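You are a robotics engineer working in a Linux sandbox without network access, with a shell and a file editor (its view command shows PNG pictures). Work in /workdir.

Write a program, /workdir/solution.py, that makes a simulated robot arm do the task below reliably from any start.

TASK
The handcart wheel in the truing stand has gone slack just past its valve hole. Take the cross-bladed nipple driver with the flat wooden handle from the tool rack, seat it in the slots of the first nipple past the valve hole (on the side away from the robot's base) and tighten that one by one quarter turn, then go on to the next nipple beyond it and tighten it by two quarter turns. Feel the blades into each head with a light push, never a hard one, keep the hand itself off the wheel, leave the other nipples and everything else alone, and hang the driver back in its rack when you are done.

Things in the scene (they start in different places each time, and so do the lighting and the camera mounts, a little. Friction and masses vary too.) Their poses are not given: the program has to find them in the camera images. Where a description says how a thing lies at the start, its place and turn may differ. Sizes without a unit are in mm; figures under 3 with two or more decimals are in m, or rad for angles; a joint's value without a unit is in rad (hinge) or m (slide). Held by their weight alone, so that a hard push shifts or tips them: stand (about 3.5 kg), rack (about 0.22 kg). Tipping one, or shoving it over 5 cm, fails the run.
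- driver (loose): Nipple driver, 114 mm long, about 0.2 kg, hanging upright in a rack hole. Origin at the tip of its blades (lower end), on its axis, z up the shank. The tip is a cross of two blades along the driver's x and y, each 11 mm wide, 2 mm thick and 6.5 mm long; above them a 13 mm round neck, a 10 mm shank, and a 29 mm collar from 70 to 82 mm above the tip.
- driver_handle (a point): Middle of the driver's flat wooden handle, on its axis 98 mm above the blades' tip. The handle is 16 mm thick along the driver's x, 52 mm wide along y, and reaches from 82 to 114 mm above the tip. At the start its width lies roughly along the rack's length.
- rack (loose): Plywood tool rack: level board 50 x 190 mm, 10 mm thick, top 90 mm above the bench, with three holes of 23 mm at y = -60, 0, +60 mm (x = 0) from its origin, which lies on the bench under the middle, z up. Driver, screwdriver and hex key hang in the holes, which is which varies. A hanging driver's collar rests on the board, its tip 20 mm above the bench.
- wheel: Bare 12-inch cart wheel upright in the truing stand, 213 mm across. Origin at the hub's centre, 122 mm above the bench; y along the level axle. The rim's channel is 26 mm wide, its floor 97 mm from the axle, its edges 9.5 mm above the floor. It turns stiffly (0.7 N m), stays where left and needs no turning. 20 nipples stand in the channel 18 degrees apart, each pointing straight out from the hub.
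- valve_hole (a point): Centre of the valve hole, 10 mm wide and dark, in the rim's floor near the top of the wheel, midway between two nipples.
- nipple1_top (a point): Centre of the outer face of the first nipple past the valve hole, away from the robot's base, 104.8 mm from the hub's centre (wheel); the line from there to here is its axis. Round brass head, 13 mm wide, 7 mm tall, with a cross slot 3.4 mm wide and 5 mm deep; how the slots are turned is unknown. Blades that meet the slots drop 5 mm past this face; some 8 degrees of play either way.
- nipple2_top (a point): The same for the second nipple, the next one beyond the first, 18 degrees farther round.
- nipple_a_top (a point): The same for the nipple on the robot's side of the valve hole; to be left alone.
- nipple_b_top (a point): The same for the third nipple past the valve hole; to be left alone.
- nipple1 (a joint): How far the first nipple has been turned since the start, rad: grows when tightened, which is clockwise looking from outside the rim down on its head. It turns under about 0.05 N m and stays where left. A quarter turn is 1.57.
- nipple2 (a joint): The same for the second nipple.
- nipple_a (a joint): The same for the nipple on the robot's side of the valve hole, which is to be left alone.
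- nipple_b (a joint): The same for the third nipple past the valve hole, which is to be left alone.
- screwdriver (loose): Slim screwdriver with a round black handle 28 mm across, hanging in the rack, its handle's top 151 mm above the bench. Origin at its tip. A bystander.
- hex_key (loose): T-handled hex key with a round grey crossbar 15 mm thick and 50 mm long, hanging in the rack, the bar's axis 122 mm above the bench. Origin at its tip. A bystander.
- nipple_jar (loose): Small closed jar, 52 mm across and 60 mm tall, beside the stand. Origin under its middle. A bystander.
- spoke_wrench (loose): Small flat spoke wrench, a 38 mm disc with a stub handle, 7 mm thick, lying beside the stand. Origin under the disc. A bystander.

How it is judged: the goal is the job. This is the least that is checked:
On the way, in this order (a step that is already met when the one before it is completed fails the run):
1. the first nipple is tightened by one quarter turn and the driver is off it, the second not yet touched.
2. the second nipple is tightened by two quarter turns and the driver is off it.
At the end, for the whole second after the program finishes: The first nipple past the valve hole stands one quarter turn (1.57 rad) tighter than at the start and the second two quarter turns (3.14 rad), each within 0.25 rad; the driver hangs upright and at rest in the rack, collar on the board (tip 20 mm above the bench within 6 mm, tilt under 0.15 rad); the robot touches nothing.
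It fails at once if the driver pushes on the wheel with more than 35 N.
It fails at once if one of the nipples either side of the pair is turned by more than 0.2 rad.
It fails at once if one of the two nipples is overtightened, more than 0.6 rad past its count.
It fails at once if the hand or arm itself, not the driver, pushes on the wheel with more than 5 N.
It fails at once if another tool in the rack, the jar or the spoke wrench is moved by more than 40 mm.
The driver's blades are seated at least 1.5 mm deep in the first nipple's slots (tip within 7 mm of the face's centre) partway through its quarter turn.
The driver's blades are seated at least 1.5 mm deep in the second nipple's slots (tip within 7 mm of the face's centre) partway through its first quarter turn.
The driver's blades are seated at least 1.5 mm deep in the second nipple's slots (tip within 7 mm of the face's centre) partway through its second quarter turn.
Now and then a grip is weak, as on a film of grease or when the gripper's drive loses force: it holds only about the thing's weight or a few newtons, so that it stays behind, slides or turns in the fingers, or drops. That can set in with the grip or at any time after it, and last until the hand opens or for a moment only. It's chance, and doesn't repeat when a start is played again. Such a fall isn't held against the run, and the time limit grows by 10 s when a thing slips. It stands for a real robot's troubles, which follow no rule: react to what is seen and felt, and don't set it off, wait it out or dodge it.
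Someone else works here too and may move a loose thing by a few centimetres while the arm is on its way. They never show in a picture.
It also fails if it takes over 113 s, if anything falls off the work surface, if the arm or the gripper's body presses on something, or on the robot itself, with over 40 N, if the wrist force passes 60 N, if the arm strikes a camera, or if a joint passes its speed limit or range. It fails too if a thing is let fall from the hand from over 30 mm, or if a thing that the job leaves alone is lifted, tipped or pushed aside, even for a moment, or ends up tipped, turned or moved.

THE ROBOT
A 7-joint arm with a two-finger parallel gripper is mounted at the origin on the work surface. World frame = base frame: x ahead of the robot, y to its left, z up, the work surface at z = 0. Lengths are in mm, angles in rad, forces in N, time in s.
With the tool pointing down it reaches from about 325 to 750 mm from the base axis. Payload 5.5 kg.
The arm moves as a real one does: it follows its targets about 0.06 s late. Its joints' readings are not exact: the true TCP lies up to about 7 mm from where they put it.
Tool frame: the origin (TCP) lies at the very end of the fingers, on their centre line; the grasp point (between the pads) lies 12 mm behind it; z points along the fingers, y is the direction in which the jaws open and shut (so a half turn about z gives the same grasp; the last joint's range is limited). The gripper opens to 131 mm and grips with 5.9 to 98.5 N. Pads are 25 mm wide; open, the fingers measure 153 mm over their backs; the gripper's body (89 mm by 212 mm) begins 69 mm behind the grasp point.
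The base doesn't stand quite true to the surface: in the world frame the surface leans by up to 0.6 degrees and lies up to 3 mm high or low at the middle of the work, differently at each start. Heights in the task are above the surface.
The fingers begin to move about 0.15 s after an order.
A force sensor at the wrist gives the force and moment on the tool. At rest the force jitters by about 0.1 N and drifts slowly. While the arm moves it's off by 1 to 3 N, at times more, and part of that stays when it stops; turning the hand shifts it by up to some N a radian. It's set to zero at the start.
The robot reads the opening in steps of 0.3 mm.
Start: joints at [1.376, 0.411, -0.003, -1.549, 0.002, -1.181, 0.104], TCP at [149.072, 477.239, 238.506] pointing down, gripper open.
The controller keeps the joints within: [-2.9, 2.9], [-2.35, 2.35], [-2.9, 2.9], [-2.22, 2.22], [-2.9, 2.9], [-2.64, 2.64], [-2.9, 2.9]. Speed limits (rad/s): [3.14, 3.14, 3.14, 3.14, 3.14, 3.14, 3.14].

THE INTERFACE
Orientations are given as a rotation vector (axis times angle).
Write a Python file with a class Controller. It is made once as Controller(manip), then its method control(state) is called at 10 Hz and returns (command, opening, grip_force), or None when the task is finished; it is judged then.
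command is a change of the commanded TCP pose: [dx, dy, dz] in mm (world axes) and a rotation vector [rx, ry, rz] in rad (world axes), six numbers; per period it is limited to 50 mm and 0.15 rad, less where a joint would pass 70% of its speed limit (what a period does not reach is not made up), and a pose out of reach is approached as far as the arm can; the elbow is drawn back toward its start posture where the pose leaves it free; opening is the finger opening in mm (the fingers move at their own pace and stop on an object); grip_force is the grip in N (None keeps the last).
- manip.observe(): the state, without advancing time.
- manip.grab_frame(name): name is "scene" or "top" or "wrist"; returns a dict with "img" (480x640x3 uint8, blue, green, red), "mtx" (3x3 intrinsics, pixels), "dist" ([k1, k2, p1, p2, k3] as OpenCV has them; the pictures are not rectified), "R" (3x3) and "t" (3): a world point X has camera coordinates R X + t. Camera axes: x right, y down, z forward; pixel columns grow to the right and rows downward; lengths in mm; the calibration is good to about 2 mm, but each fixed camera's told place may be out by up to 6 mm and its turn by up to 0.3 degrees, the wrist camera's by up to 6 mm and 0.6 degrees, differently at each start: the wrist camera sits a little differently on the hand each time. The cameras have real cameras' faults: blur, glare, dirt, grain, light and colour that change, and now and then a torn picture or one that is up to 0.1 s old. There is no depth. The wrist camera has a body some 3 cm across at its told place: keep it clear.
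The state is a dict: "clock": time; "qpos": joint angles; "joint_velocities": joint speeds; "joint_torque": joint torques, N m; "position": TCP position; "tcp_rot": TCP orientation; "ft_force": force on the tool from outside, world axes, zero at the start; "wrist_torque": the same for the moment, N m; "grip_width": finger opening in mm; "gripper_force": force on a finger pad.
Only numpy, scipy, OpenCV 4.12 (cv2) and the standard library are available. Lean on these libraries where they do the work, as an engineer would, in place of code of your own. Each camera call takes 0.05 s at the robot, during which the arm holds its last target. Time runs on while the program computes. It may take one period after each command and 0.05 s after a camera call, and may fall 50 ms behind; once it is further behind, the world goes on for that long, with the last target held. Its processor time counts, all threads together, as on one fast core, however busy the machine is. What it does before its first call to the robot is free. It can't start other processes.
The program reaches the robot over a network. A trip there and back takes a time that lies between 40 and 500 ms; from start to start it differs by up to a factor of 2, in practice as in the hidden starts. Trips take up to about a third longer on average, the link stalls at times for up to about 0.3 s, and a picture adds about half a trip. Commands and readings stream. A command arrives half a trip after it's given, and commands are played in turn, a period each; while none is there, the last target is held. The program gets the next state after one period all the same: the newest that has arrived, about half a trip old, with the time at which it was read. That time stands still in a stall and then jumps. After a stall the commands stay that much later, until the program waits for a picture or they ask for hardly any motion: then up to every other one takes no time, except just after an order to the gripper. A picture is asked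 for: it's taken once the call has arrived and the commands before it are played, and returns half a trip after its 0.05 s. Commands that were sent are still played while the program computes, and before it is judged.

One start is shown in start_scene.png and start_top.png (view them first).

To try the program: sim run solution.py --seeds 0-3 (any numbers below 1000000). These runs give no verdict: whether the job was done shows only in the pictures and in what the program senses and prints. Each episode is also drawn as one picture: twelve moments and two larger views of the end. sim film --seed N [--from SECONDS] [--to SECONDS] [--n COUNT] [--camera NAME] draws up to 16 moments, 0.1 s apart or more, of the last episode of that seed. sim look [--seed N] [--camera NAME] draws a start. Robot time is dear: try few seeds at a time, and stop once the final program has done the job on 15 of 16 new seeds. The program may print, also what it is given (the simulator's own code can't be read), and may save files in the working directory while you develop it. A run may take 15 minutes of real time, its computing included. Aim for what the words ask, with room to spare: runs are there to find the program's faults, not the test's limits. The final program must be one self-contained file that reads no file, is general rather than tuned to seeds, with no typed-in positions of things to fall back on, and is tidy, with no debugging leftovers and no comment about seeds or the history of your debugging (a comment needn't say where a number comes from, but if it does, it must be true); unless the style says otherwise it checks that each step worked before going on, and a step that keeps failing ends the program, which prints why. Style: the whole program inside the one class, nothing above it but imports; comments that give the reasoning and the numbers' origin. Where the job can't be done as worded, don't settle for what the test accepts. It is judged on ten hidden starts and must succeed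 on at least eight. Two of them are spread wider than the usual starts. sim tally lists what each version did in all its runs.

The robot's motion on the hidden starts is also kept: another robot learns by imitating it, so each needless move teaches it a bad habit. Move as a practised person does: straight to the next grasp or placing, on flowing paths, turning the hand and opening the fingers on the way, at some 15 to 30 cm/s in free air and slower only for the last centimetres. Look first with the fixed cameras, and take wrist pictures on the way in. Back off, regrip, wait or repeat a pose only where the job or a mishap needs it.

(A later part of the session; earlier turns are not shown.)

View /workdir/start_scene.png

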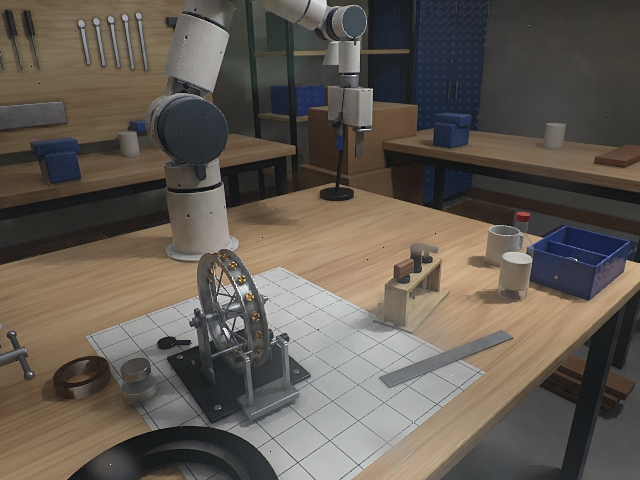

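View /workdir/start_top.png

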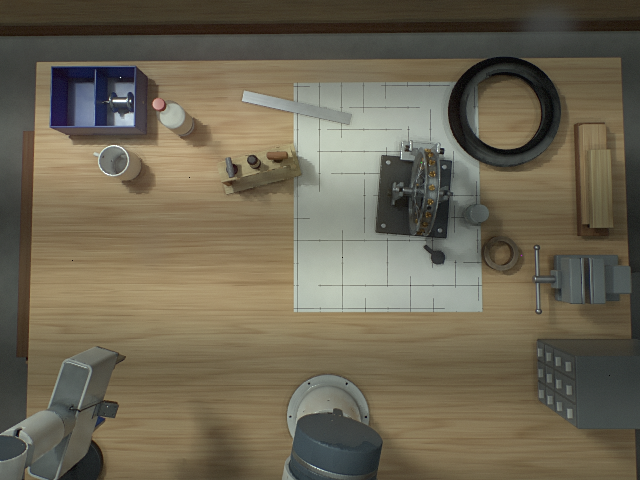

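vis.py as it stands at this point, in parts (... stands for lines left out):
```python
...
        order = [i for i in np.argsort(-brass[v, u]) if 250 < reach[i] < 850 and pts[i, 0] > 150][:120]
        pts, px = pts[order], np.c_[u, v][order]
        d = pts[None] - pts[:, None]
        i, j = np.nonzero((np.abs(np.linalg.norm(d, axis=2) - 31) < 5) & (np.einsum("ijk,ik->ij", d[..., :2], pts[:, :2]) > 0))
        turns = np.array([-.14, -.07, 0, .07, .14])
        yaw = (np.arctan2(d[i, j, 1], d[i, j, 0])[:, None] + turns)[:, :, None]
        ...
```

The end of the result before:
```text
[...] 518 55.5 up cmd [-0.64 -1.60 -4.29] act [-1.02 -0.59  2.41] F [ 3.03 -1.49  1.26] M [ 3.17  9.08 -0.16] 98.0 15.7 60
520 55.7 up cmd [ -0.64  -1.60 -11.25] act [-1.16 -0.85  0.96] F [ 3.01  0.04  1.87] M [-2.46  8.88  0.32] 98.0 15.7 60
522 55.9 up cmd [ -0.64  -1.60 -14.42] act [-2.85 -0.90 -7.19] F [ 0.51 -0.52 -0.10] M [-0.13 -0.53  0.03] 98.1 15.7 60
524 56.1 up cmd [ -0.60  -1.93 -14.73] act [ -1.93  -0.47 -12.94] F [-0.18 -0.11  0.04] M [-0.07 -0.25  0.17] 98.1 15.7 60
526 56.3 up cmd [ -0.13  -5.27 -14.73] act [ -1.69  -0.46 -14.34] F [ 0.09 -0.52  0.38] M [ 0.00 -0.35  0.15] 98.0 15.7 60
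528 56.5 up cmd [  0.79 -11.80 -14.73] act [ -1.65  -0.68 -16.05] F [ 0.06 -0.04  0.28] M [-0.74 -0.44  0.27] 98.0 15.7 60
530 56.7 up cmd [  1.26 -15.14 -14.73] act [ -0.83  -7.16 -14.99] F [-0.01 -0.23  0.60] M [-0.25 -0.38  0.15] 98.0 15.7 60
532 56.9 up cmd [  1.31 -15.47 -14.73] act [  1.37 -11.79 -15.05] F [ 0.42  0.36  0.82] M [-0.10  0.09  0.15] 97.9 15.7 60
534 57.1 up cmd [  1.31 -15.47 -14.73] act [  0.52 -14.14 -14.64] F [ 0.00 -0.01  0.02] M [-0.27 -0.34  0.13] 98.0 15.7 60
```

```bash
cd /workdir; cat > solution.py <<'E'
import itertools

import cv2
import numpy as np
from scipy import ndimage
from scipy.optimize import least_squares
from scipy.spatial.transform import Rotation


class Controller:
    """Tightens two spoke nipples with the cross-bladed driver and hangs it back.

    The blades have only 0.7 mm to spare in the slots, far less than the arm or the told camera
    poses are good for. So the wrist camera is made to see both the driver's neck and the nipple,
    and the arm is trusted only for the last two centimetres between them.

    The job is one generator that yields a command per period. Every pose is that of the driver,
    held or not: the place of its tip, its axis (tip to handle) and its spin about that axis.
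    Units are mm, rad, N and s.
    """

    class Stop(Exception):
        """A step keeps failing: the program ends and says why."""

    class Slip(Exception):
        """The driver has moved in the fingers or left them."""

    # From the task's description.
    UP = np.array([0.0, 0.0, 1.0])
    PITCH = np.radians(18)      # between nipples
    FACE = 104.8                # hub to a nipple's face
    SLOT = 5.0                  # depth of the slots
    HUB = 122.0                 # hub above the bench
    HANDLE = 98.0               # tip to the middle of the handle
    COLLAR = 70.0               # tip to the underside of the collar
    HANGING = 20.0              # tip above the bench in the rack

    # Gripped squarely, the handle hides the tip from the wrist camera. With the pads near the
    # camera's end of the handle and the hand 4 degrees askew, half of the neck shows. The
    # fingertips end 90 mm above the tip, 8 mm short of the collar.
    SKEW = Rotation.from_euler("y", 4, degrees=True).as_matrix()
    GRIP_TIP = np.array([-4.0, 0.0, 90.0])
    GRIP_FORCE = 70.0
    CLEAR_OPENING = 50.0        # 17 mm beside each face of the handle

    # From a fit of the arm's links to its joint readings: the shoulder's height, the wrist's
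    # place behind the TCP, and how far apart they can be before the elbow has to swing out.
    SHOULDER = np.array([0.0, 0.0, 355.0])
    WRIST = np.array([0.0, 0.0, -384.0])
    STRETCH = 792.0

    # The hand turns this much before the nipple follows: the 8 degrees of play plus wind-up,
    # measured by comparing the slots before and after a turn.
    LOST_MOTION = np.radians(12)

    def __init__(self, manip):
        self.manip = manip
        self.state = None
        self.fresh = True
        self.opening, self.force = self.CLEAR_OPENING, self.GRIP_FORCE
        self.tip = self.GRIP_TIP.copy()     # the driver's tip in the tool frame
        self.holding = False
        self.steps = self.job()

    def control(self, state):
        self.fresh = self.state is None or state["clock"] > self.state["clock"]
        self.state = state
        try:
            return next(self.steps), self.opening, self.force
        except StopIteration:
            return None
        except self.Stop as reason:
            print("Stopped:", reason)
            return None

    def say(self, text):
        print(f"{self.state['clock']:5.1f} s  {text}")

    # ------------------------------------------------------------------ the job

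    def job(self):
        self.survey()
        self.first_slots, self.turned = {}, {0: 0.0, 1: 0.0}
        self.finished = set()
        self.face_offset = 0.0
        for _ in range(4):
            try:
                yield from self.take_driver()
                yield from self.tighten_both()
                yield from self.hang_driver()
                self.say("done")
                return
            except self.Slip as what:
                self.say(f"slip: {what}")
                yield from self.recover()
        raise self.Stop("the driver keeps slipping")

    def survey(self):
        """Rough places from the top camera; the wrist camera's true mount from the fingers."""
        for _ in range(3):
            frame = self.manip.grab_frame("top")
            self.wheel, wheel_seen = self.find_wheel(frame)
            self.home, self.rack_yaw, driver_seen = self.find_driver(frame)
            if wheel_seen and driver_seen:
                break
        else:
            raise self.Stop("the top camera shows no wheel or no driver")
        for _ in range(3):
            frame = self.manip.grab_frame("wrist")
            state = self.manip.observe()
            if self.calibrate(frame, state):
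                break
        else:
            raise self.Stop("the wrist camera does not show the fingers")
        self.tcp, self.hand = state["position"].copy(), Rotation.from_rotvec(state["tcp_rot"]).as_matrix()
        driver = self.hand @ self.SKEW
        self.at, self.axis = self.tcp + self.hand @ self.tip, -driver[:, 2]
        self.spin = self.spin_towards(self.axis, driver[:, 0])

    def take_driver(self):
        self.opening, self.force = self.CLEAR_OPENING, self.GRIP_FORCE
        self.tip_is(self.GRIP_TIP)
        spin = self.spin_at_rack()
        # The handle's height takes two views: one from 90 mm short, on the way in, and one from
        # above, with the fingertips 40 mm over the tallest tool.
        aside = np.cross(self.UP, self.level(spin))
        aside *= 90 * np.sign(aside @ (self.at - self.home))
        views = []
        for shift in (aside + 20 * self.UP, 0, aside / 2, 0, -aside / 2):
            yield from self.move(self.home + 80 * self.UP - 20 * self.level(spin) + shift, self.UP, spin)
            frame = yield from self.look()
            handle, seen = self.spot_handle(frame, self.home, spin)
            if not seen:
                continue
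            self.home[:2], spin = handle[:2], handle[3]
            views = views[-1:] + [(frame, handle)]
            if len(views) == 2:
                handle, seen = self.fit_handle(views)
                if seen:
                    break
        else:
            raise self.Stop("the wrist camera cannot place the driver's handle")
        self.home, self.rack_yaw = handle[:3] - self.HANDLE * self.UP, handle[3]
        yield from self.move(self.home, self.UP, handle[3], via=[self.home + 45 * self.UP], speed=150)
        yield from self.wait(1)
        self.opening = 0.0
        for _ in range(20):
            yield from self.wait(1)
            if self.state["gripper_force"] > 0.5 * self.force and self.state["grip_width"] < 18:
                break
        if not 14.5 < self.state["grip_width"] < 17.5:
            raise self.Slip("the fingers did not close on the 16 mm handle")
        self.holding = True
        # The jaws centre the handle across them; along them it stays where it hung.
        self.tip_is(self.read_hand().T @ (self.home - self.state["position"]) * [1, 0, 1])
        # Straight up until the tip is above the other tools. There the neck is seen against bare board.
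        top = self.home + 150 * self.UP
        yield from self.move(top - 8 * self.level(self.spin), self.UP, self.spin, via=[top, top], speed=220)
        for _ in range(2):
            frame = yield from self.look()
            tip, seen = self.fit_neck(frame, self.tip)
            if seen and np.linalg.norm(tip - self.tip) < 4:
                break
        else:
            raise self.Slip("the driver's neck is not where it should be")
        self.say(f"holding the driver, tip at {tip.round(1)} in the hand")
        self.tip_is(tip)

    def tighten_both(self):
        if len(self.finished) == 2:
            return
        # With the rim lying across the picture, six nipples and the valve hole are in view.
        self.across = self.near(self.wheel[3] + np.pi / 2, self.state["qpos"][0] + np.pi / 2, 2 * np.pi)
        goal = self.on_wheel(0, self.FACE + 40) - 22 * self.level(self.across)
        bend = np.r_[0.9 * self.at[:2] + 0.1 * goal[:2], goal[2] + 20]
        yield from self.move(goal, self.nipple_frame(0)[:, 2], self.across, via=[bend])
        for _ in range(3):
            frame = yield from self.look()
            if self.fit_wheel(frame):
                break
        else:
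            raise self.Stop("the wrist camera cannot place the nipples")
        self.slots = {k: self.fit_head(frame, k)[1] for k in (0, 1)}
        for k in (0, 1):
            if k not in self.finished:
                yield from self.tighten(k)

    def tighten(self, k):
        count = (k + 1) * np.pi / 2
        for _ in range(5):
            todo = count - self.turned[k]
            yield from self.sight_nipple(k)
            if (yield from self.seat(k)):
                yield from self.turn(k, todo)
            yield from self.withdraw(k)
            if self.turned[k]:
                yield from self.check_turn(k)
                if abs(count - self.turned[k]) < 0.15:
                    self.finished.add(k)
                    return
        raise self.Stop(f"nipple {k + 1} will not come to its count")

    def spin_for_slots(self, k, around):
        frame = self.nipple_frame(k)
        slot = frame[:, :2] @ [np.cos(self.slots[k]), np.sin(self.slots[k])]
        return self.near(self.spin_towards(frame[:, 2], slot), around, np.pi / 2)

    def measure_head(self, frame, k):
        """Puts the wheel's model exactly on this nipple's line of sight and reads its slots."""
        for _ in range(2):
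            pixel, self.slots[k], seen = self.fit_head(frame, k)
            face = self.on_wheel(k)
            shift = self.at_height(frame, pixel, face[2])[0] - face
            self.wheel[:3] += shift
            if np.linalg.norm(shift) < 1.2:
                return seen
        return False

    def sight_nipple(self, k):
        """Stops just short of the nipple, blades turned to its slots, and looks past the neck at it."""
        axis, spin = self.nipple_frame(k)[:, 2], self.spin_for_slots(k, self.across)
        goal = self.on_wheel(k, self.FACE + 13) - 15 * self.driver_frame(axis, spin)[:, 0]
        yield from self.move(goal, axis, spin, speed=120)
        for _ in range(3):
            frame = yield from self.look(4)
            if self.measure_head(frame, k):
                break
        else:
            raise self.Stop(f"the slots of nipple {k + 1} cannot be seen")
        self.first_slots.setdefault(k, self.slots[k])

    def seat(self, k):
        axis, spin = self.nipple_frame(k)[:, 2], self.spin_for_slots(k, self.spin)
        centre = self.on_wheel(k)
        sight = self.hand_for(centre, axis, spin) @ (self.mount[1] - self.tip)
        sight /= sight @ axis
        face = self.face_offset

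        def line(height):
            return centre + max(height, face - 1) * sight + min(height - face + 1, 0) * axis

        height, trim, held = face + 7, np.zeros(3), 0
        yield from self.move(line(height), axis, spin, speed=80)
        idle = []
        while True:
            tip = self.read_tip()
            above = (tip - centre) @ axis
            if len(idle) < 8:
                idle.append(self.read_load())
                self.zero = np.median(idle[-5:], axis=0)
            push = self.felt()[0] @ axis
            if push > 2.0 or above < face - self.SLOT - 4:
                break
            if self.fresh:
                error = line(above) - tip
                trim += 0.1 * np.clip(error, -1.5, 1.5)
                if face + 1 < height < face + 2 and np.linalg.norm(error) > 0.35 and held < 20:
                    held += 1
                else:
                    height -= 0.4 if height > face + 3 else 0.2
            yield self.put(line(height) + trim, axis, spin)
        if push <= 2.0:
            self.say("no nipple under the blades")
            return False
        self.say(f"nipple {k + 1}: touch at {above:.1f} mm, face expected at {face:.1f}")
        if above > face - 2:
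            return (yield from self.feel_for_slots(k, above))
        self.face_offset = above + self.SLOT
        return True

    def feel_for_slots(self, k, face):
        axis, centre = self.nipple_frame(k)[:, 2], self.on_wheel(k)
        plane = self.driver_frame(axis, self.spin)[:, :2]
        start, spin, phase, sunk = self.at.copy(), self.spin, 0.0, 0.0
        for _ in range(140):
            force = self.felt()[0]
            push, depth = force @ axis, face - (self.read_tip() - centre) @ axis
            if depth > 3 and push > 2:
                self.face_offset = face - depth + self.SLOT
                self.say(f"nipple {k + 1}: blades dropped in")
                return True
            if depth > self.SLOT + 3:
                break
            if self.fresh:
                if push < 3.5:
                    sunk += 0.2
                elif depth < 1.2:
                    phase += 0.3
            radius = 0.75 * np.sqrt(phase)
            if radius > 4:
                break
            wobble = plane @ [np.cos(phase), np.sin(phase)] * radius
            yield self.put(start + wobble - sunk * axis, axis, spin)
        self.say(f"nipple {k + 1}: slots not found")
        return False

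    def turn(self, k, angle):
        axis, centre = self.nipple_frame(k)[:, 2], self.on_wheel(k)
        start, spin = self.at.copy(), self.spin
        sweep = angle + np.sign(angle) * self.LOST_MOTION
        give, ease, before, twists = np.zeros(3), 0.0, self.turned[k], []
        for share in self.ramp(abs(sweep) / 0.7, 3):
            force, twist = self.felt()
            push = force @ axis
            depth = self.face_offset - (self.read_tip() - centre) @ axis
            if self.fresh:
                give += 0.03 * (force - push * axis) - 0.02 * give
                ease = np.clip(ease + 0.1 * (push > 7) - 0.1 * (depth < 3.5), -1, 2)
            done = self.spin_towards(axis, self.read_hand()[:, 1])
            twists.append(twist)
            self.turned[k] = before + np.sign(angle) * max(share * abs(sweep) - self.LOST_MOTION, 0)
            yield self.put(start + give + ease * axis, axis, spin - share * sweep)
        self.say(f"twist {np.round(np.array(twists)[::3] * 1000)}")
        self.slots[k] -= angle
        yield from self.wait(1)

    def withdraw(self, k):
        axis = self.nipple_frame(k)[:, 2]
        clear = self.at + 22 * axis
        goal = self.on_wheel(k, self.FACE + 20) - 14 * self.driver_frame(axis, self.spin)[:, 0]
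        yield from self.move(goal, axis, self.spin, via=[clear, clear], speed=70)

    def check_turn(self, k):
        for _ in range(3):
            frame = yield from self.look(2)
            if self.measure_head(frame, k):
                break
        else:
            raise self.Stop(f"the slots of nipple {k + 1} cannot be seen")
        self.turned[k] = self.near(self.first_slots[k] - self.slots[k], self.turned[k], np.pi / 2)
        self.say(f"nipple {k + 1} stands {self.turned[k]:.2f} rad tighter")

    def hang_driver(self, slipped=False):
        spin = self.spin_at_rack()
        for back in (8, 8, 40):
            goal = self.home + 150 * self.UP - back * self.level(spin)
            far = np.linalg.norm(goal[:2] - self.at[:2]) > 60
            bend = np.r_[0.9 * goal[:2] + 0.1 * self.at[:2], self.at[2] + 45]
            yield from self.move(goal, self.UP, spin, via=[bend] if far else [])
            frame = yield from self.look()
            hole, seen = self.find_hole(frame, self.home + self.COLLAR * self.UP)
            if seen:
                break
        else:
            raise self.Stop("the rack's free hole cannot be seen")
        self.say(f"hole {(hole - self.home).round(1)}")
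        self.home[:2] = hole[:2]
        margin = 25 if slipped else 4
        mouth = self.home + 135 * self.UP
        yield from self.move(self.home + margin * self.UP, self.UP, spin, via=[mouth] * 3, speed=150)
        self.force = 10.0
        yield from self.wait(2)
        self.zero = self.read_load()
        while self.felt()[0][2] < 2.0 and self.at[2] > self.home[2] - 5:
            yield self.put(self.at - (1.0 if slipped else 0.4) * self.fresh * self.UP, self.UP, spin)
        yield from self.let_go()
        frame = yield from self.look(1)
        handle, seen = self.spot_handle(frame, self.home, self.spin)
        if not seen or np.linalg.norm(handle[:2] - self.home[:2]) > 10:
            raise self.Stop("the driver does not hang in its hole")

    def let_go(self):
        self.holding, self.opening = False, self.CLEAR_OPENING
        for _ in range(20):
            yield from self.wait(1)
            if self.state["grip_width"] > 22:
                break
        up = self.at + 50 * self.UP
        yield from self.move(self.home + 80 * self.UP - 20 * self.level(self.spin), self.UP, self.spin, via=[up], speed=200)

    def recover(self):
        if self.holding:
            yield from self.hang_driver(slipped=True)
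        else:
            self.opening = self.CLEAR_OPENING
            yield from self.move(np.r_[self.at[:2], max(self.at[2], self.home[2] + 80)], self.UP, self.spin)

    # ------------------------------------------------------------------ motion and touch

    @staticmethod
    def near(angle, to, period):
        return to + (angle - to + period / 2) % period - period / 2

    @staticmethod
    def level(yaw):
        return np.array([np.cos(yaw), np.sin(yaw), 0.0])

    def driver_frame(self, axis, spin):
        swing = Rotation.from_quat(np.r_[np.cross(self.UP, axis), np.linalg.norm(axis) + axis[2]])
        return (swing * Rotation.from_euler("xz", [np.pi, spin])).as_matrix()

    def spin_towards(self, axis, direction):
        x, y, _ = direction @ self.driver_frame(axis, 0.0)
        return -np.arctan2(y, x)

    def spin_at_rack(self):
        """Of the two ways round the handle, the nearer one that keeps the last joint in range."""
        bearing = np.arctan2(self.home[1], self.home[0])
        spins = self.near(self.rack_yaw, self.spin, np.pi) + np.array([0, -np.pi, np.pi, -2 * np.pi, 2 * np.pi])
        return min(spins[np.abs(bearing - spins) < 2.55], key=lambda s: abs(s - self.spin))

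    def hand_for(self, at, axis, spin):
        """The hand's orientation for this driver pose, leant toward the base if the arm is too short."""
        hand = self.driver_frame(axis, spin) @ self.SKEW.T
        pivot = np.cross(at, self.UP)
        pivot /= np.linalg.norm(pivot)
        leans = np.linspace(0.5, 0, 26)
        wrists = at + Rotation.from_rotvec(leans[:, None] * pivot).apply(hand @ (self.WRIST - self.tip))
        lean = np.interp(self.STRETCH, np.linalg.norm(wrists - self.SHOULDER, axis=1), leans)
        return Rotation.from_rotvec(lean * pivot).as_matrix() @ hand

    def put(self, at, axis, spin):
        """The command that takes the driver to this pose."""
        if self.holding and self.state["grip_width"] < 12:
            self.holding = False
            raise self.Slip("the fingers are empty")
        self.at, self.axis, self.spin = at, axis, spin
        hand = self.hand_for(at, axis, spin)
        tcp = at - hand @ self.tip
        command = np.r_[tcp - self.tcp, Rotation.from_matrix(hand @ self.hand.T).as_rotvec()]
        self.tcp, self.hand = tcp, hand
        return command

    def tip_is(self, tip):
        self.tip = np.array(tip)
        self.at = self.tcp + self.hand @ self.tip

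    @staticmethod
    def ramp(seconds, ease):
        """Shares of a move that would take this long at full speed, easing in and out over some periods."""
        n = int(np.ceil(10 * seconds)) + ease
        speed = np.minimum(1, np.minimum(np.arange(1, n + 1), np.arange(n, 0, -1)) / (ease + 1))
        shares = np.cumsum(speed * speed * (3 - 2 * speed))
        return shares / shares[-1]

    def move(self, to, axis, spin, via=(), speed=280):
        """One flowing move along the Bezier curve drawn toward the via points."""
        curve, u = np.array([[self.at, *via, to]]), np.linspace(0, 1, 200)[:, None, None]
        while curve.shape[1] > 1:
            curve = curve[:, :-1] * (1 - u) + curve[:, 1:] * u
        curve = curve[:, 0]
        way = np.r_[0, np.cumsum(np.linalg.norm(np.diff(curve, axis=0), axis=1))]
        axis0, spin0 = self.axis, self.spin
        seconds = max(way[-1] / speed, abs(spin - spin0) / 1.3, np.linalg.norm(axis - axis0) / 0.35)
        for share in self.ramp(seconds, 5 if seconds > 0.4 else 3):
            at = np.array([np.interp(share * way[-1], way, c) for c in curve.T])
            yield self.put(at, axis0 + share * (axis - axis0), spin0 + share * (spin - spin0))

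    def wait(self, periods):
        for _ in range(periods):
            yield np.zeros(6)

    def look(self, settle=3):
        """A wrist picture with the camera's true pose. It may be 0.1 s old, so the arm settles first."""
        yield from self.wait(settle)
        frame = self.manip.grab_frame("wrist")
        hand = frame["R"].T @ self.told_mount[0]
        tcp = self.eye(frame) - hand @ self.told_mount[1]
        # Commands are increments, so an error in their sum would stay. Friction explains up to 2 mm.
        if np.linalg.norm(tcp - self.tcp) > 2.5:
            self.tcp = tcp
            self.tip_is(self.tip)
        if Rotation.from_matrix(hand @ self.hand.T).magnitude() > 0.015:
            self.hand = hand
        R = self.mount[0] @ hand.T
        return dict(frame, R=R, t=-R @ (tcp + hand @ self.mount[1]), hand=hand, tcp=tcp)

    def read_hand(self):
        return Rotation.from_rotvec(self.state["tcp_rot"]).as_matrix()

    def read_tip(self):
        return self.state["position"] + self.read_hand() @ self.tip

    def read_load(self):
        return np.r_[self.state["ft_force"], self.state["wrist_torque"]]

    def felt(self):
        """Force on the tip, and its twist in N m about the tool's axis, since the last zeroing."""
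        load, hand = self.read_load() - self.zero, self.read_hand()
        return load[:3], -(load[3:] - np.cross(hand @ self.tip / 1000, load[:3])) @ hand[:, 2]

    # ------------------------------------------------------------------ camera geometry

    @staticmethod
    def project(frame, points):
        """cv2.projectPoints without its Jacobian, which is too slow for whole plan views."""
        points = np.asarray(points, float)
        x, y, z = (points.reshape(-1, 3) @ frame["R"].T + frame["t"]).T
        x, y = x / z, y / z
        k1, k2, p1, p2, k3 = np.ravel(frame["dist"])
        r2 = x * x + y * y
        gain = 1 + r2 * (k1 + r2 * (k2 + r2 * k3))
        u = x * gain + 2 * p1 * x * y + p2 * (r2 + 2 * x * x)
        v = y * gain + 2 * p2 * x * y + p1 * (r2 + 2 * y * y)
        pixels = np.c_[u, v] * np.diag(frame["mtx"])[:2] + frame["mtx"][:2, 2]
        return pixels.reshape(points.shape[:-1] + (2,))

    @staticmethod
    def eye(frame):
        return -frame["R"].T @ frame["t"]

    def at_height(self, frame, pixels, z):
        flat = cv2.undistortPoints(np.asarray(pixels, float).reshape(-1, 1, 2), frame["mtx"], frame["dist"])[:, 0]
        rays, eye = np.c_[flat, np.ones(len(flat))] @ frame["R"], self.eye(frame)
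        return eye + rays * (z - eye[2]) / rays[:, 2:]

    def plan_view(self, frame, image, xs, ys, z):
        """The image laid out on the level plane at height z; rows run along x."""
        x, y = np.meshgrid(xs, ys, indexing="ij")
        pixels = self.project(frame, np.dstack([x, y, np.full(x.shape, float(z))]))
        return cv2.remap(image, pixels.astype(np.float32), None, cv2.INTER_LINEAR, borderMode=cv2.BORDER_REPLICATE)

    @staticmethod
    def log_colours(frame, blur):
        """Blue, green and red as logarithms, whose differences do not depend on the light."""
        return np.log(cv2.GaussianBlur(frame["img"].astype(np.float32), (0, 0), blur) + 12).transpose(2, 0, 1)

    @staticmethod
    def sample(image, pixels):
        return ndimage.map_coordinates(image, [pixels[..., 1], pixels[..., 0]], order=1, mode="nearest")

    @staticmethod
    def peak(values):
        """The index of the maximum, refined by a parabola."""
        i = int(np.clip(np.argmax(values), 1, len(values) - 2))
        a, b, c = values[i - 1:i + 2]
        return i + float(np.clip(0.5 * (a - c) / min(a - 2 * b + c, -1e-12), -1, 1))

    def slopes(self, image, points, normals, reach):
        """The image's slope along each normal, every quarter pixel from -reach to reach."""
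        steps = np.arange(-reach, reach + 0.1, 0.25)[:, None, None]
        sideways = np.arange(-1, 2)[:, None] * (normals @ [[0, 1], [-1, 0]])[:, None, None]
        profiles = self.sample(image, points[:, None, None] + steps * normals[:, None, None] + sideways).mean(2)
        return 4 * ndimage.gaussian_filter1d(profiles, 2.5, axis=1, order=1, mode="nearest")

    def edges(self, slopes, points, normals):
        offsets = np.array([self.peak(s) for s in slopes]) - (slopes.shape[1] - 1) / 2
        return points + 0.25 * offsets[:, None] * normals

    def calibrate(self, frame, state):
        """Corrects the told camera mount until the pads' corners are where the picture has them."""
        hand = Rotation.from_rotvec(state["tcp_rot"]).as_matrix()
        turn, place = frame["R"] @ hand, hand.T @ (self.eye(frame) - state["position"])
        green = np.log(frame["img"][..., 1].astype(np.float32) + 40)

        def view(x):
            R = Rotation.from_rotvec([0, 0, x[3]]).as_matrix() @ turn
            return dict(frame, R=R, t=-R @ (place + x[:3]))

        def edge(points, direction):
            # The dark pad ends where it gets brighter fastest; 22 pixels cover the mount's error.
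            slope = self.slopes(green, points, np.tile(direction, (len(points), 1)), 22).mean(0)
            return direction * (0.25 * self.peak(slope) - 22)

        # The blue part of a pad measures 23 mm across in the pictures.
        corners = np.array([[11.5, -0.5, 0], [11.5, 0.5, 0]]) * [1, state["grip_width"], 1]
        seen = []
        for corner in corners:
            inward = np.array([-np.sign(corner[1]), 0.0])
            near, far = self.project(view(np.zeros(4)), [corner, corner - [23, 0, 0]])
            along = (far - near) / np.linalg.norm(far - near)
            near = near + edge(near + np.arange(18, 30, 3)[:, None] * along, inward)
            seen.append(near + edge(near[None] - 3 * inward, -along))
        x = least_squares(lambda x: (self.project(view(x), corners) - seen).ravel(), np.zeros(4)).x
        self.told_mount, self.mount = (turn, place), (view(x)["R"], place + x[:3])
        return np.abs(x[:3]).max() < 10 and abs(x[3]) < 0.02

    # ------------------------------------------------------------------ seeing the rack and the driver

    @staticmethod
    def contrast(image, inside, around):
        kernel = inside / inside.sum() - around / around.sum()
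        return np.clip(cv2.filter2D(image, -1, kernel.astype(np.float32)), 0, None)

    def bar_contrast(self, image, cells, yaw, length, width):
        along = np.abs(cells[0] * np.cos(yaw) + cells[1] * np.sin(yaw)) - length / 2
        across = np.abs(cells[1] * np.cos(yaw) - cells[0] * np.sin(yaw)) - width / 2
        outside = np.maximum(along, across)
        return self.contrast(image, outside < -2, (outside > 3) & (outside < 11))

    def handle_score(self, red, black, cells, yaw):
        """0 to 1: a reddish bar with the dark collar showing on both sides of it."""
        along = np.abs(cells[0] * np.cos(yaw) + cells[1] * np.sin(yaw))
        across = np.abs(cells[1] * np.cos(yaw) - cells[0] * np.sin(yaw))
        radius = np.hypot(along, across)
        board = (radius > 19) & (along < 26) & (across > 10) & (across < 23)
        collar = self.contrast(black, (radius < 14.5) & (across > 8), board)
        return np.tanh(self.bar_contrast(red, cells, yaw, 52, 16) / 0.15) * np.tanh(collar / 0.25)

    def find_driver(self, frame):
        """The best row of three within reach: red handle, black disc and grey crossbar, in any order."""
        b, g, r = self.log_colours(frame, 0.7)
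        step = 2.5
        xs, ys = np.arange(150, 850, step), np.arange(-650, 650, step)
        cells = np.mgrid[-16:17, -16:17] * step
        radius, reach = np.hypot(*cells), np.hypot(xs[:, None], ys)
        red, grey, collars, knob = (self.plan_view(frame, image, xs, ys, z)
                                    for image, z in ((r - g, 128), (b - r, 122), (-r, 104), (-r, 138)))
        screwdriver = self.contrast(knob, radius < 11, (radius > 20) & (radius < 30))
        screwdriver = cv2.dilate(np.tanh(screwdriver / 0.6), None)
        found = []
        for yaw in np.radians(np.arange(0, 180, 10)):
            handle = self.handle_score(red, collars, cells, yaw) * ((reach > 280) & (reach < 800))
            key = cv2.dilate(np.tanh(self.bar_contrast(grey, cells, yaw + np.pi / 2, 46, 15) / 0.25), None)
            pitch = 60 / step * self.level(yaw)[:2]
            for own, first, second in itertools.permutations((-1, 0, 1)):
                score = handle
                for other, hole in ((screwdriver, first), (key, second)):
                    score = score * np.roll(other, np.round((own - hole) * pitch).astype(int), (0, 1))
                i, j = np.unravel_index(score.argmax(), score.shape)
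                found.append((score[i, j], xs[i], ys[j], yaw))
        score, x, y, yaw = max(found)
        return np.array([x, y, self.HANGING]), yaw, score > 0.04

    def spot_handle(self, frame, guess, yaw):
        """The handle's middle and yaw in one wrist picture, within 10 cm of a guess."""
        b, g, r = self.log_colours(frame, 1.0)
        step, height = 1.5, guess[2] + self.HANDLE
        xs, ys = guess[:2, None] + np.arange(-100, 100, step)
        cells = np.mgrid[-26:27, -26:27] * step
        red, black = self.plan_view(frame, r - g, xs, ys, height + 6), self.plan_view(frame, -r, xs, ys, height - 18)
        yaws = yaw + np.radians(np.arange(-42, 43, 6))
        scores = np.array([self.handle_score(red, black, cells, y) for y in yaws])
        k, i, j = np.unravel_index(scores.argmax(), scores.shape)
        return np.array([xs[i], ys[j], height, yaws[k]]), scores.max() > 0.35

    def handle_outline(self, frame, pose):
        """Pixels and outward normals on the handle's silhouette: 10 on its ends, then 28 on its sides."""
        box = Rotation.from_euler("z", pose[3]).as_matrix()
        eye = box.T @ (self.eye(frame) - pose[:3])
        half, bevel = np.array([26, 8, 16.0]), 4.0      # its edges look rounded to about 4 mm
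        on, off = [], []
        for k, spots in ((0, np.linspace(-3, 3, 5)), (1, np.linspace(-19, 19, 14))):
            for side in (-1, 1):
                upper = 1 if side * eye[k] < half[k] else -1
                core = np.zeros((len(spots), 3))
                core[:, 1 - k], core[:, k], core[:, 2] = spots, side * (half[k] - bevel), upper * (half[2] - bevel)
                out = np.cross(core - eye, np.eye(3)[1 - k])
                out *= side * np.sign(out[:, k:k + 1]) / np.linalg.norm(out, axis=1, keepdims=True)
                on.append(core + bevel * out)
                off.append(core + (bevel + 1) * out)
        on, off = (self.project(frame, np.vstack(p) @ box.T + pose[:3]) for p in (on, off))
        return on, (off - on) / np.linalg.norm(off - on, axis=1, keepdims=True)

    def fit_handle(self, views):
        """Triangulates the handle from its outline in two views, and tells whether they agree."""
        outlines = []
        for frame, pose in views:
            b, g, r = self.log_colours(frame, 0.5)
            for reach in (10, 6, 5):
                points, normals = self.handle_outline(frame, pose)
                slopes = 0.3 * np.abs(self.slopes(r, points, normals, reach)) - self.slopes(r - g, points, normals, reach)
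                seen = self.edges(slopes, points, normals)
                flat = lambda x: np.r_[x[:2], pose[2], x[2]]
                pose = flat(least_squares(lambda x: ((self.handle_outline(frame, flat(x))[0] - seen) * normals).sum(1),
                                          pose[[0, 1, 3]], loss="soft_l1", x_scale=[1, 1, 0.03]).x)
            outlines.append((frame, seen, normals))
        # In dim light the rounded edges fade and the handle looks smaller. That must not pass for
        # distance, so its ends and its sides may each shrink by a fitted number of pixels.
        shrink, height = np.repeat([4, 5], [10, 28]), self.HANGING + self.HANDLE

        def misfit(x):
            rows = [((self.handle_outline(f, x)[0] - seen) * n).sum(1) - x[shrink] for f, seen, n in outlines]
            return np.concatenate(rows + [[(x[2] - height) / 10], x[4:] / 10])

        fit = least_squares(misfit, np.r_[pose, 0, 0], loss="soft_l1", f_scale=0.7, x_scale=[1, 1, 3, 0.03, 1, 1])
        baseline = np.linalg.norm((self.eye(views[0][0]) - self.eye(views[1][0]))[:2])
        self.say(f"handle {fit.x.round(2)} res {np.percentile(np.abs(fit.fun), 85):.1f} base {baseline:.0f}")
        return fit.x[:4], baseline > 35 and abs(fit.x[2] - height) < 14 and np.percentile(np.abs(fit.fun), 85) < 5

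    def fit_neck(self, frame, tip):
        """The tip in the tool frame, from the arc of the grey neck against wood."""
        arc = np.radians(np.r_[-70:-19:10, 20:71:10])       # a blade sticks out in the middle
        ring = np.c_[np.cos(arc), np.sin(arc), 0 * arc]

        def outline(tips, radius):
            points = tips[..., None, :] + (radius * ring - [0, 0, 6.5]) @ self.SKEW.T
            return self.project(frame, points @ frame["hand"].T + frame["tcp"])

        b, g, r = self.log_colours(frame, 0.6)
        wood = r + g - 1.3 * b
        tips = tip + np.mgrid[-5:5.1:0.4, -3:3.1:0.4, 0:1].reshape(3, -1).T
        score = np.tanh((self.sample(wood, outline(tips, 7.6)) - self.sample(wood, outline(tips, 5.2))) / 0.25).mean(1)
        tip = tips[score.argmax()]
        points = outline(tip, 6.4)
        normals = outline(tip, 7.4) - points
        normals /= np.linalg.norm(normals, axis=1, keepdims=True)
        light = frame["img"][..., 1:].astype(np.float32).sum(2)
        seen = self.edges(np.abs(self.slopes(light, points, normals, 2.0)), points, normals)
        fit = least_squares(lambda x: ((outline(np.r_[x, tip[2]], 6.4) - seen) * normals).sum(1),
                            tip[:2], loss="soft_l1", f_scale=0.3)
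        self.say(f"neck {score.max():.2f} {np.median(np.abs(fit.fun)):.2f} {fit.x.round(2)} from {self.tip.round(2)}")
        return np.r_[fit.x, tip[2]], score.max() > 0.3 and np.median(np.abs(fit.fun)) < 0.5

    def find_hole(self, frame, guess):
        """The 23 mm circle on the board whose edge runs round it all the way, whatever shows through it."""
        step = 0.7
        xs, ys = guess[:2, None] + np.arange(-70, 70, step)
        board = self.plan_view(frame, self.log_colours(frame, 0.7)[1], xs, ys, guess[2])
        dy, dx = (cv2.Sobel(board, -1, *d) / 8 for d in ((1, 0), (0, 1)))
        score = np.zeros_like(board)
        for angle in np.linspace(0, 2 * np.pi, 36, endpoint=False):
            c, s = np.cos(angle), np.sin(angle)
            radial, tangential = np.abs(dx * c + dy * s), np.abs(dy * c - dx * s)
            round_edge = (radial - tangential) / (radial + tangential + 0.015)
            score += np.roll(round_edge, np.round(-11.5 / step * np.array([c, s])).astype(int), (0, 1)) / 36
        score = cv2.GaussianBlur(score, (0, 0), 0.8)
        i, j = np.unravel_index(score.argmax(), score.shape)
        self.say(f"hole score {score.max():.2f}")
        return np.array([xs[i], ys[j], guess[2]]), score.max() > 0.17

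    # ------------------------------------------------------------------ seeing the wheel

    def nipple_frame(self, k, wheel=None):
        """Axes of nipple k (0: the first past the valve hole): x along the rim, z out from the hub.

        A wheel is its hub's x, y, z, its yaw, the first nipple's angle from the top, and its lean.
        """
        wheel = self.wheel if wheel is None else wheel
        return Rotation.from_euler("yxz", [wheel[4] + k * self.PITCH, wheel[5], wheel[3]]).as_matrix()

    def on_wheel(self, k, radius=FACE, wheel=None):
        wheel = self.wheel if wheel is None else wheel
        return wheel[:3] + radius * self.nipple_frame(k, wheel)[:, 2]

    def find_wheel(self, frame):
        """The best arc of seven brass spots, and the dark valve hole in one of its gaps."""
        b, g, r = self.log_colours(frame, 0.6)
        heads, scale = 101.0, frame["mtx"][0, 0] / (self.eye(frame)[2] - 222)

        def spots(image, size):
            return cv2.GaussianBlur(image, (0, 0), size * scale) - cv2.GaussianBlur(image, (0, 0), 2.2 * size * scale)

        def radial(yaw, angle):
            yaw, angle = np.broadcast_arrays(yaw, angle)
            return np.stack([np.sin(angle) * np.cos(yaw), np.sin(angle) * np.sin(yaw), np.cos(angle)], -1)

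        # Any two yellow spots one pitch apart may be the two nipples astride the top.
        brass = spots((r + g) / 2 - b, 3.5)
        v, u = np.nonzero(brass == ndimage.maximum_filter(brass, 5))
        points = self.at_height(frame, np.c_[u, v][np.argsort(-brass[v, u])], self.HUB + heads)
        reach = np.hypot(points[:, 0], points[:, 1])
        points = points[(reach > 250) & (reach < 850) & (points[:, 0] > 150)][:120]
        gap = points[None] - points[:, None]
        outward = np.einsum("ijk,ik->ij", gap, points) > 0
        i, j = np.nonzero(outward & (np.abs(np.linalg.norm(gap, axis=2) - 31) < 5))
        if len(i) == 0:
            return None, False
        yaw = (np.arctan2(gap[i, j, 1], gap[i, j, 0])[:, None] + np.linspace(-0.14, 0.14, 5))[..., None]
        phase = np.linspace(-self.PITCH, 0, 7)
        hub = (points[i] + points[j])[:, None, None] / 2 - heads * radial(yaw, phase + self.PITCH / 2)
        hub[..., 2] = self.HUB
        angles = np.arange(-3, 4) * self.PITCH
        on, between = (self.sample(brass, self.project(
            frame, hub[..., None, :] + heads * radial(yaw[..., None], phase[:, None] + angles + shift)))
            for shift in (0, self.PITCH / 2))
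        score = np.sort(on - between, -1)[..., :5].mean(-1)
        pair, turn, step = np.unravel_index(score.argmax(), score.shape)
        x = np.r_[hub[pair, turn, step, :2], yaw[pair, turn, 0], phase[step]]

        def model(x, angles, radius):
            return self.project(frame, np.r_[x[:2], self.HUB] + radius * radial(x[2], x[3] + angles))

        window = np.mgrid[-3:4, -3:4].reshape(2, -1).T * scale
        for _ in range(2):
            seen = model(x, angles, heads)
            for _ in range(3):
                weight = np.clip(self.sample(brass, seen[:, None] + 2 * window), 0, None) ** 2 + 1e-9
                seen = seen + weight @ (2 * window) / weight.sum(1, keepdims=True)
            x = least_squares(lambda x: (model(x, angles, heads) - seen).ravel(), x,
                              loss="soft_l1", f_scale=0.4, x_scale=[1, 1, 0.01, 0.01]).x
        gaps = angles + self.PITCH / 2
        gaps = gaps[np.abs(gaps + x[3]) < 0.75]
        dark = self.sample(-spots((b + g + r) / 3, 2.5), model(x, gaps, 97)[:, None] + 0.4 * window).max(1)
        wheel = np.r_[x[:2], self.HUB, x[2], x[3] + gaps[dark.argmax()] + self.PITCH / 2, 0]
        return wheel, score.max() > 0.025 and dark.max() > 0.04

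    def fit_wheel(self, frame):
        """Places the wheel in all six freedoms from the centres of six heads in a wrist picture."""
        rough, seen = self.find_wheel(frame)
        if not seen or np.linalg.norm(rough[:2] - self.wheel[:2]) > 70:
            return False
        b, g, r = self.log_colours(frame, 0.7)
        brass = (r + g) / 2 - b
        scale = frame["mtx"][0, 0] / np.linalg.norm(self.eye(frame) - self.on_wheel(0, wheel=rough))
        disc = np.mgrid[-10:11, -10:11].reshape(2, -1).T
        disc = disc[np.hypot(*disc.T) <= 10] * scale

        def model(wheel):
            # A head's visible brass is centred 100.6 mm from the hub, as checked by touch.
            return self.project(frame, [self.on_wheel(k, 100.6, wheel) for k in range(-2, 4)])

        wheel = rough
        for _ in range(2):
            centres = model(wheel)
            for _ in range(4):
                value = self.sample(brass, centres[:, None] + disc)
                low, high = np.percentile(value, [20, 85], axis=1, keepdims=True)
                weight = np.clip((value - low) / (high - low + 1e-6) * 2.5 - 0.75, 0, 1) + 1e-9
                centres = centres + weight @ disc / weight.sum(1, keepdims=True)
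            # A row of heads says little about the lean, which the bench keeps under a degree.
            fit = least_squares(lambda w: np.r_[(model(w) - centres).ravel(), 5 * (w[4] - rough[4]), 30 * w[5]],
                                wheel, loss="soft_l1", f_scale=0.5, x_scale=[1, 1, 1, 0.01, 0.01, 0.01])
            wheel = fit.x
        self.say(f"wheel {wheel.round(2)} res {np.abs(fit.fun).max():.1f}")
        if np.percentile(np.abs(fit.fun), 80) > 1.5 or abs(wheel[2] - self.HUB) > 18:
            return False
        self.wheel = wheel
        return True

    def fit_head(self, frame, k):
        """The pixel of a head's face centre and the angle of its slots.

        The head is ray-cast into face, slot walls, slot floor, side and background. Their colours
        depend on the light, so for every shift and angle they are found by linear regression, and
        the shift and angle that leave the least unexplained win.
        """
        axes, centre = self.nipple_frame(k), self.on_wheel(k)
        eye = axes.T @ (self.eye(frame) - centre)
        sight = eye / np.linalg.norm(eye)
        across = np.cross([0, 1, 0], sight) / np.hypot(sight[0], sight[2])
        plane = np.array([across, np.cross(sight, across)])
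        step, slack = 0.3, 7
        grid = np.mgrid[-34:35, -34:35] * step
        spots = grid.transpose(1, 2, 0) @ plane - [0, 0, 3.5]
        pixels = self.project(frame, centre + spots @ axes.T).astype(np.float32)
        patch = cv2.remap(frame["img"].astype(np.float32), pixels, None, cv2.INTER_CUBIC)
        patch = patch @ np.array([[-1, 0.3, 0.7], [0.1, 0.25, 0.15]]).T      # yellowness, brightness
        # Where each ray is, every half millimetre down the 7 mm head; the slots end at level 10.
        depths = np.linspace(0, 7, 15)[:, None, None] + spots[..., 2]
        x, y = ((spots[..., i] - depths * sight[i] / sight[2]).astype(np.float32) for i in (0, 1))
        radius = np.hypot(x, y)
        inside = np.clip((6.5 - radius) / step + 0.5, 0, 1)
        used = (radius.min(0) < 8)[::2, ::2]
        rows, cols = np.nonzero(used)
        shifts = np.arange(2 * slack + 1)
        padded = np.pad(patch, ((slack, slack), (slack, slack), (0, 0)), mode="edge")
        colours = padded[2 * rows[:, None, None] + shifts[:, None], 2 * cols[:, None, None] + shifts]
        colours = colours.reshape(len(rows), -1)
        blur = 0.9 * np.linalg.norm(eye) / frame["mtx"][0, 0] / step
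        p, q = grid / 6.5
        back, angles, cost = 1 - inside.max(0), np.radians(np.arange(0, 90, 7.5)), []
        for angle in angles:
            a = np.abs(x[:11] * np.cos(angle) + y[:11] * np.sin(angle))
            b = np.abs(y[:11] * np.cos(angle) - x[:11] * np.sin(angle))
            solid = np.maximum.accumulate(inside[:11] * np.clip((np.minimum(a, b) - 1.7) / step + 0.5, 0, 1))
            walls = np.diff(solid, axis=0) * inside[:10]
            wall_a, wall_b = (walls * (a < b)[1:]).sum(0), (walls * (a >= b)[1:]).sum(0)
            face, floor = solid[0], (1 - solid[-1]) * inside[10]
            side = 1 - back - face - wall_a - wall_b - floor
            parts = [face, face * p, face * q, wall_a, wall_b, floor, side, side * p, side * q,
                     back, back * p, back * q, back * p * q, back * (p * p - q * q)]
            A = np.stack([cv2.GaussianBlur(m.astype(float), (0, 0), blur)[::2, ::2][used] for m in parts], 1)
            fitted = A @ np.linalg.solve(A.T @ A + 0.05 * np.eye(len(parts)), A.T @ colours)
            cost.append(((colours - fitted) ** 2).mean(0).reshape(len(shifts), len(shifts), 2).sum(2))
        cost = np.array(cost)
        t, i, j = np.unravel_index(cost.argmin(), cost.shape)
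        shift = (np.array([self.peak(-cost[t, :, j]), self.peak(-cost[t, i])]) - slack) * step
        by_angle = cost.min((1, 2))
        angle = angles[t] + (self.peak(-by_angle.take([t - 1, t, t + 1], mode="wrap")) - 1) * angles[1]
        explained = 1 - cost.min() / patch[::2, ::2][used].var(0).sum()
        self.say(f"head {k} {shift.round(2)} {np.degrees(angle):.1f} q {explained:.2f} {by_angle.max() / by_angle.min():.2f}")
        return (self.project(frame, centre + axes @ (shift @ plane)), angle,
                explained > 0.7 and by_angle.max() > 1.2 * by_angle.min())
E
cat > mkdev.py <<'E'
import sys
s=open('solution.py').read()
s+='''

import pickle, sys, traceback
Base = Controller
class Controller(Base):
    def __init__(s, m):
        s.log=[]; s.pics=[]; s.key=None
        class M:
            def observe(_): return m.observe()
            def grab_frame(_, n):
                f=m.grab_frame(n)
                if s.key is None: s.key=int(abs(f['t'][0]*1000))%10000; print('key',s.key)
                s.pics.append(dict(f,name=n,i=len(s.log),where='start',st=m.observe())); return f
        super().__init__(M())
    def stack(s):
        g=s.steps; n=[]
        while g is not None: n.append(g.gi_code.co_name); g=g.gi_yieldfrom
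        return n
    def look(s,*a):
        f=yield from super().look(*a)
        s.pics[-1]=dict(f,name='wrist',i=len(s.log),where=s.log[-1]['tag'],tip=s.tip.copy(),wheel=s.wheel.copy(),home=s.home.copy(),mount=s.mount); return f
    def control(s, st):
        try: r=super().control(st)
        except Exception: traceback.print_exc(file=sys.stdout); r=None
        if r is None or st['clock']>108: pickle.dump((s.log,s.pics),open('/workdir/d/r_%d.pkl'%s.key,'wb'))
        if r is not None: s.log.append(dict(st,tag='/'.join(x for x in s.stack()[1:] if x!='tighten_both'),tcp=s.tcp.copy(),hand=s.hand.copy(),tip=s.tip.copy(),zero=getattr(s,'zero',None),wheel=s.wheel.copy(),axis=s.axis.copy(),spin=s.spin,cmd=r[0]))
        return r
'''
if len(sys.argv)>1: s+=open(sys.argv[1]).read()
open('dev.py','w').write(s)
E
python3 mkdev.py; sim run dev.py --seeds 0-3
```

```text
seed 0: ran (51.13 s, 1.0 s of it while the program computed)
  peaks (forces smoothed over 0.04 s; joint_speed as a share of its limit): {'wrist_N': 23.46, 'joint_speed': 0.4}
  printed:
    key 2550
      4.7 s  handle [666.2  260.1  115.26   1.45   1.03   1.01] res 1.1 base 105
      8.4 s  neck 0.79 0.05 [-3.36 -0.85] from [-3.21 -0.   89.21]
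      8.4 s  holding the driver, tip at [-3.4 -0.9 89.2] in the hand
     11.2 s  wheel [ 4.6960e+02 -8.7770e+01  1.1928e+02 -1.0000e-01 -2.3000e-01  3.0000e-02] res 0.9
     11.2 s  head 0 [0.43 0.92] -1.6 q 0.91 2.15
     11.2 s  head 1 [-0.18  0.3 ] 34.3 q 0.92 2.30
     12.6 s  head 0 [0.53 1.3 ] -2.1 q 0.89 1.76
     12.6 s  head 0 [-0.02 -0.08] -1.9 q 0.90 1.79
     19.2 s  nipple 1: touch at -5.5 mm, face expected at 0.0
     22.1 s  twist [-4.  2. 25. 34. 33. 25. 54. 56. 61. 78.]
     23.4 s  head 0 [-0.05  0.47] -1.4 q 0.88 1.95
     23.4 s  nipple 1 stands 1.56 rad tighter
     26.6 s  head 1 [-0.69 -1.02] 34.4 q 0.91 2.02
     26.6 s  head 1 [-0.    0.01] 34.7 q 0.90 2.05
     35.2 s  nipple 2: touch at -5.7 mm, face expected at -0.5
     40.3 s  twist [-31.  -3.  13.  47.  62.  38.  55.  51.  47.  33.  46.  35.  42.  34.
      43.  57.  51.]
     41.7 s  head 1 [1.39 0.18] 35.7 q 0.96 2.27
     41.7 s  head 1 [-0. -0.] 35.7 q 0.95 2.38
     41.7 s  nipple 2 stands 3.12 rad tighter
     44.4 s  hole score 0.81
     44.4 s  hole [ 1.4  0.7 70. ]
     49.4 s  done
seed 1: ran (57.68 s, 0.9 s of it while the program computed)
  peaks (forces smoothed over 0.04 s; joint_speed as a share of its limit): {'wrist_N': 20.51, 'joint_speed': 0.49}
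  printed:
    key 2641
      4.7 s  handle [489.02 228.21 114.03   1.51   1.48   0.89] res 1.1 base 114
      7.7 s  slip: the fingers are empty
     10.5 s  handle [486.94 228.56 114.05   1.45   1.56   0.89] res 1.1 base 96
     14.3 s  neck 0.77 0.10 [-6.55 -0.45] from [-5.68  0.   90.14]
     14.3 s  holding the driver, tip at [-6.6 -0.4 90.1] in the hand
     17.3 s  wheel [ 6.0100e+02 -1.9115e+02  1.1768e+02 -1.7000e-01 -2.0000e-02  2.0000e-02] res 1.0
     17.3 s  head 0 [0.18 0.6 ] 33.3 q 0.96 2.72
     17.3 s  head 1 [-0.16  0.05] 14.2 q 0.94 2.30
     19.2 s  head 0 [0.04 0.59] 33.6 q 0.92 2.39
     28.0 s  nipple 1: touch at -6.2 mm, face expected at 0.0
     30.9 s  twist [ 2. -7. 16. 58. 59. 62. 55. 72. 44. 56.]
     32.2 s  head 0 [0.48 0.5 ] 32.5 q 0.93 2.65
     32.2 s  nipple 1 stands 1.59 rad tighter
     34.7 s  head 1 [ 0.14 -0.22] 13.5 q 0.91 1.96
     41.4 s  nipple 2: touch at -5.8 mm, face expected at -1.2
     46.5 s  twist [-1.  4. 30. 39. 59. 63. 69. 67. 27. 27. 43. 35. 41. 43. 12. 25.  5.]
     47.8 s  head 1 [ 0.37 -0.46] 14.0 q 0.94 2.49
     47.8 s  nipple 2 stands 3.13 rad tighter
     50.7 s  hole score 0.80
     50.7 s  hole [ 1.4  0.  70. ]
     55.8 s  done
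seed 2: ran (51.21 s, 1.05 s of it while the program computed)
  peaks (forces smoothed over 0.04 s; joint_speed as a share of its limit): {'wrist_N': 13.87, 'joint_speed': 0.37}
  printed:
    key 9442
      4.2 s  handle [522.54 256.19 115.86   1.05   1.47   1.25] res 1.4 base 92
      7.8 s  neck 0.85 0.11 [-4.26  0.14] from [-3.94  0.   88.19]
      7.8 s  holding the driver, tip at [-4.3  0.1 88.2] in the hand
     11.0 s  wheel [ 4.4871e+02 -2.7612e+02  1.2345e+02 -4.6000e-01 -1.6000e-01  4.0000e-02] res 1.7
     11.0 s  head 0 [0.4  1.17] 0.3 q 0.94 2.95
     11.0 s  head 1 [-0.59  0.36] 7.1 q 0.93 2.20
     12.4 s  head 0 [-0.21  1.17] 2.1 q 0.93 2.57
     12.4 s  head 0 [ 0.01 -0.02] 1.9 q 0.93 2.57
     20.1 s  nipple 1: touch at -7.9 mm, face expected at 0.0
     23.0 s  twist [ 9. 18. 18. 41. 59. 46. 46. 56. 46. 57.]
     24.4 s  head 0 [ 2.1 -2.1] 83.0 q 0.86 1.42
     24.4 s  head 0 [ 0.48 -0.93] 2.9 q 0.92 2.10
     24.4 s  nipple 1 stands 1.55 rad tighter
     27.1 s  head 1 [-0.06  2.1 ] 5.5 q 0.93 2.77
     27.1 s  head 1 [-0.14  0.61] 6.6 q 0.95 4.05
     34.4 s  nipple 2: touch at -7.2 mm, face expected at -2.9
     39.5 s  twist [ 4. 16. 21. 58. 59. 37. 49. 34. 43. 36.  3. 13.  6.  2. 21. 14. 19.]
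     40.9 s  head 1 [0.04 2.1 ] 2.7 q 0.84 1.79
     40.9 s  head 1 [-0.11  0.17] 1.5 q 0.79 1.74
     40.9 s  nipple 2 stands 3.23 rad tighter
     44.3 s  hole score 0.69
     44.3 s  hole [-0.7 -1.4 70. ]
     49.5 s  done
seed 3: ran (47.87 s, 0.88 s of it while the program computed)
  peaks (forces smoothed over 0.04 s; joint_speed as a share of its limit): {'wrist_N': 24.71, 'joint_speed': 0.39}
  printed:
    key 3971
      5.2 s  handle [5.8332e+02 6.7250e+01 1.1278e+02 1.3500e+00 3.8000e-01 1.8100e+00] res 3.2 base 83
      9.0 s  neck 0.93 0.14 [-1.72 -0.09] from [-4.67  0.   88.81]
      9.0 s  holding the driver, tip at [-1.7 -0.1 88.8] in the hand
     11.4 s  wheel [ 5.1939e+02 -1.8746e+02  1.1191e+02 -2.3000e-01 -1.2000e-01  2.0000e-02] res 0.7
     11.4 s  head 0 [0.65 1.12] 72.5 q 0.92 2.28
     11.4 s  head 1 [0.26 0.64] 21.0 q 0.89 2.66
     13.0 s  head 0 [0.6 1.4] 72.7 q 0.89 2.32
     13.0 s  head 0 [-0.01 -0.02] 72.9 q 0.89 2.33
     15.2 s  nipple 1: touch at 3.0 mm, face expected at 0.0
     17.9 s  nipple 1: blades dropped in
     20.8 s  twist [  2. -17.  30.  73.  70.  49.  59.  67.  65.  73.]
     22.1 s  head 0 [-0.39  0.58] 74.7 q 0.92 2.43
     22.1 s  nipple 1 stands 1.54 rad tighter
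     25.3 s  head 1 [-0.01 -0.93] 21.6 q 0.89 2.86
     32.0 s  nipple 2: touch at -1.9 mm, face expected at 3.4
     37.1 s  twist [15. -2. 21. 65. 77. 46. 55. 56. 38. 26. 27. 22.  4.  7. 18. 24.  9.]
     38.4 s  head 1 [0.28 1.08] 23.2 q 0.93 3.05
     38.4 s  nipple 2 stands 3.11 rad tighter
     40.7 s  hole score 0.71
     40.7 s  hole [ 3.5  2.8 70. ]
     46.0 s  done
seed 0 drawn, picture: /workdir/pics/film_27_0.png
seed 1 drawn, picture: /workdir/pics/film_27_1.png
seed 2 drawn, picture: /workdir/pics/film_27_2.png
seed 3 drawn, picture: /workdir/pics/film_27_3.png
4 run
```

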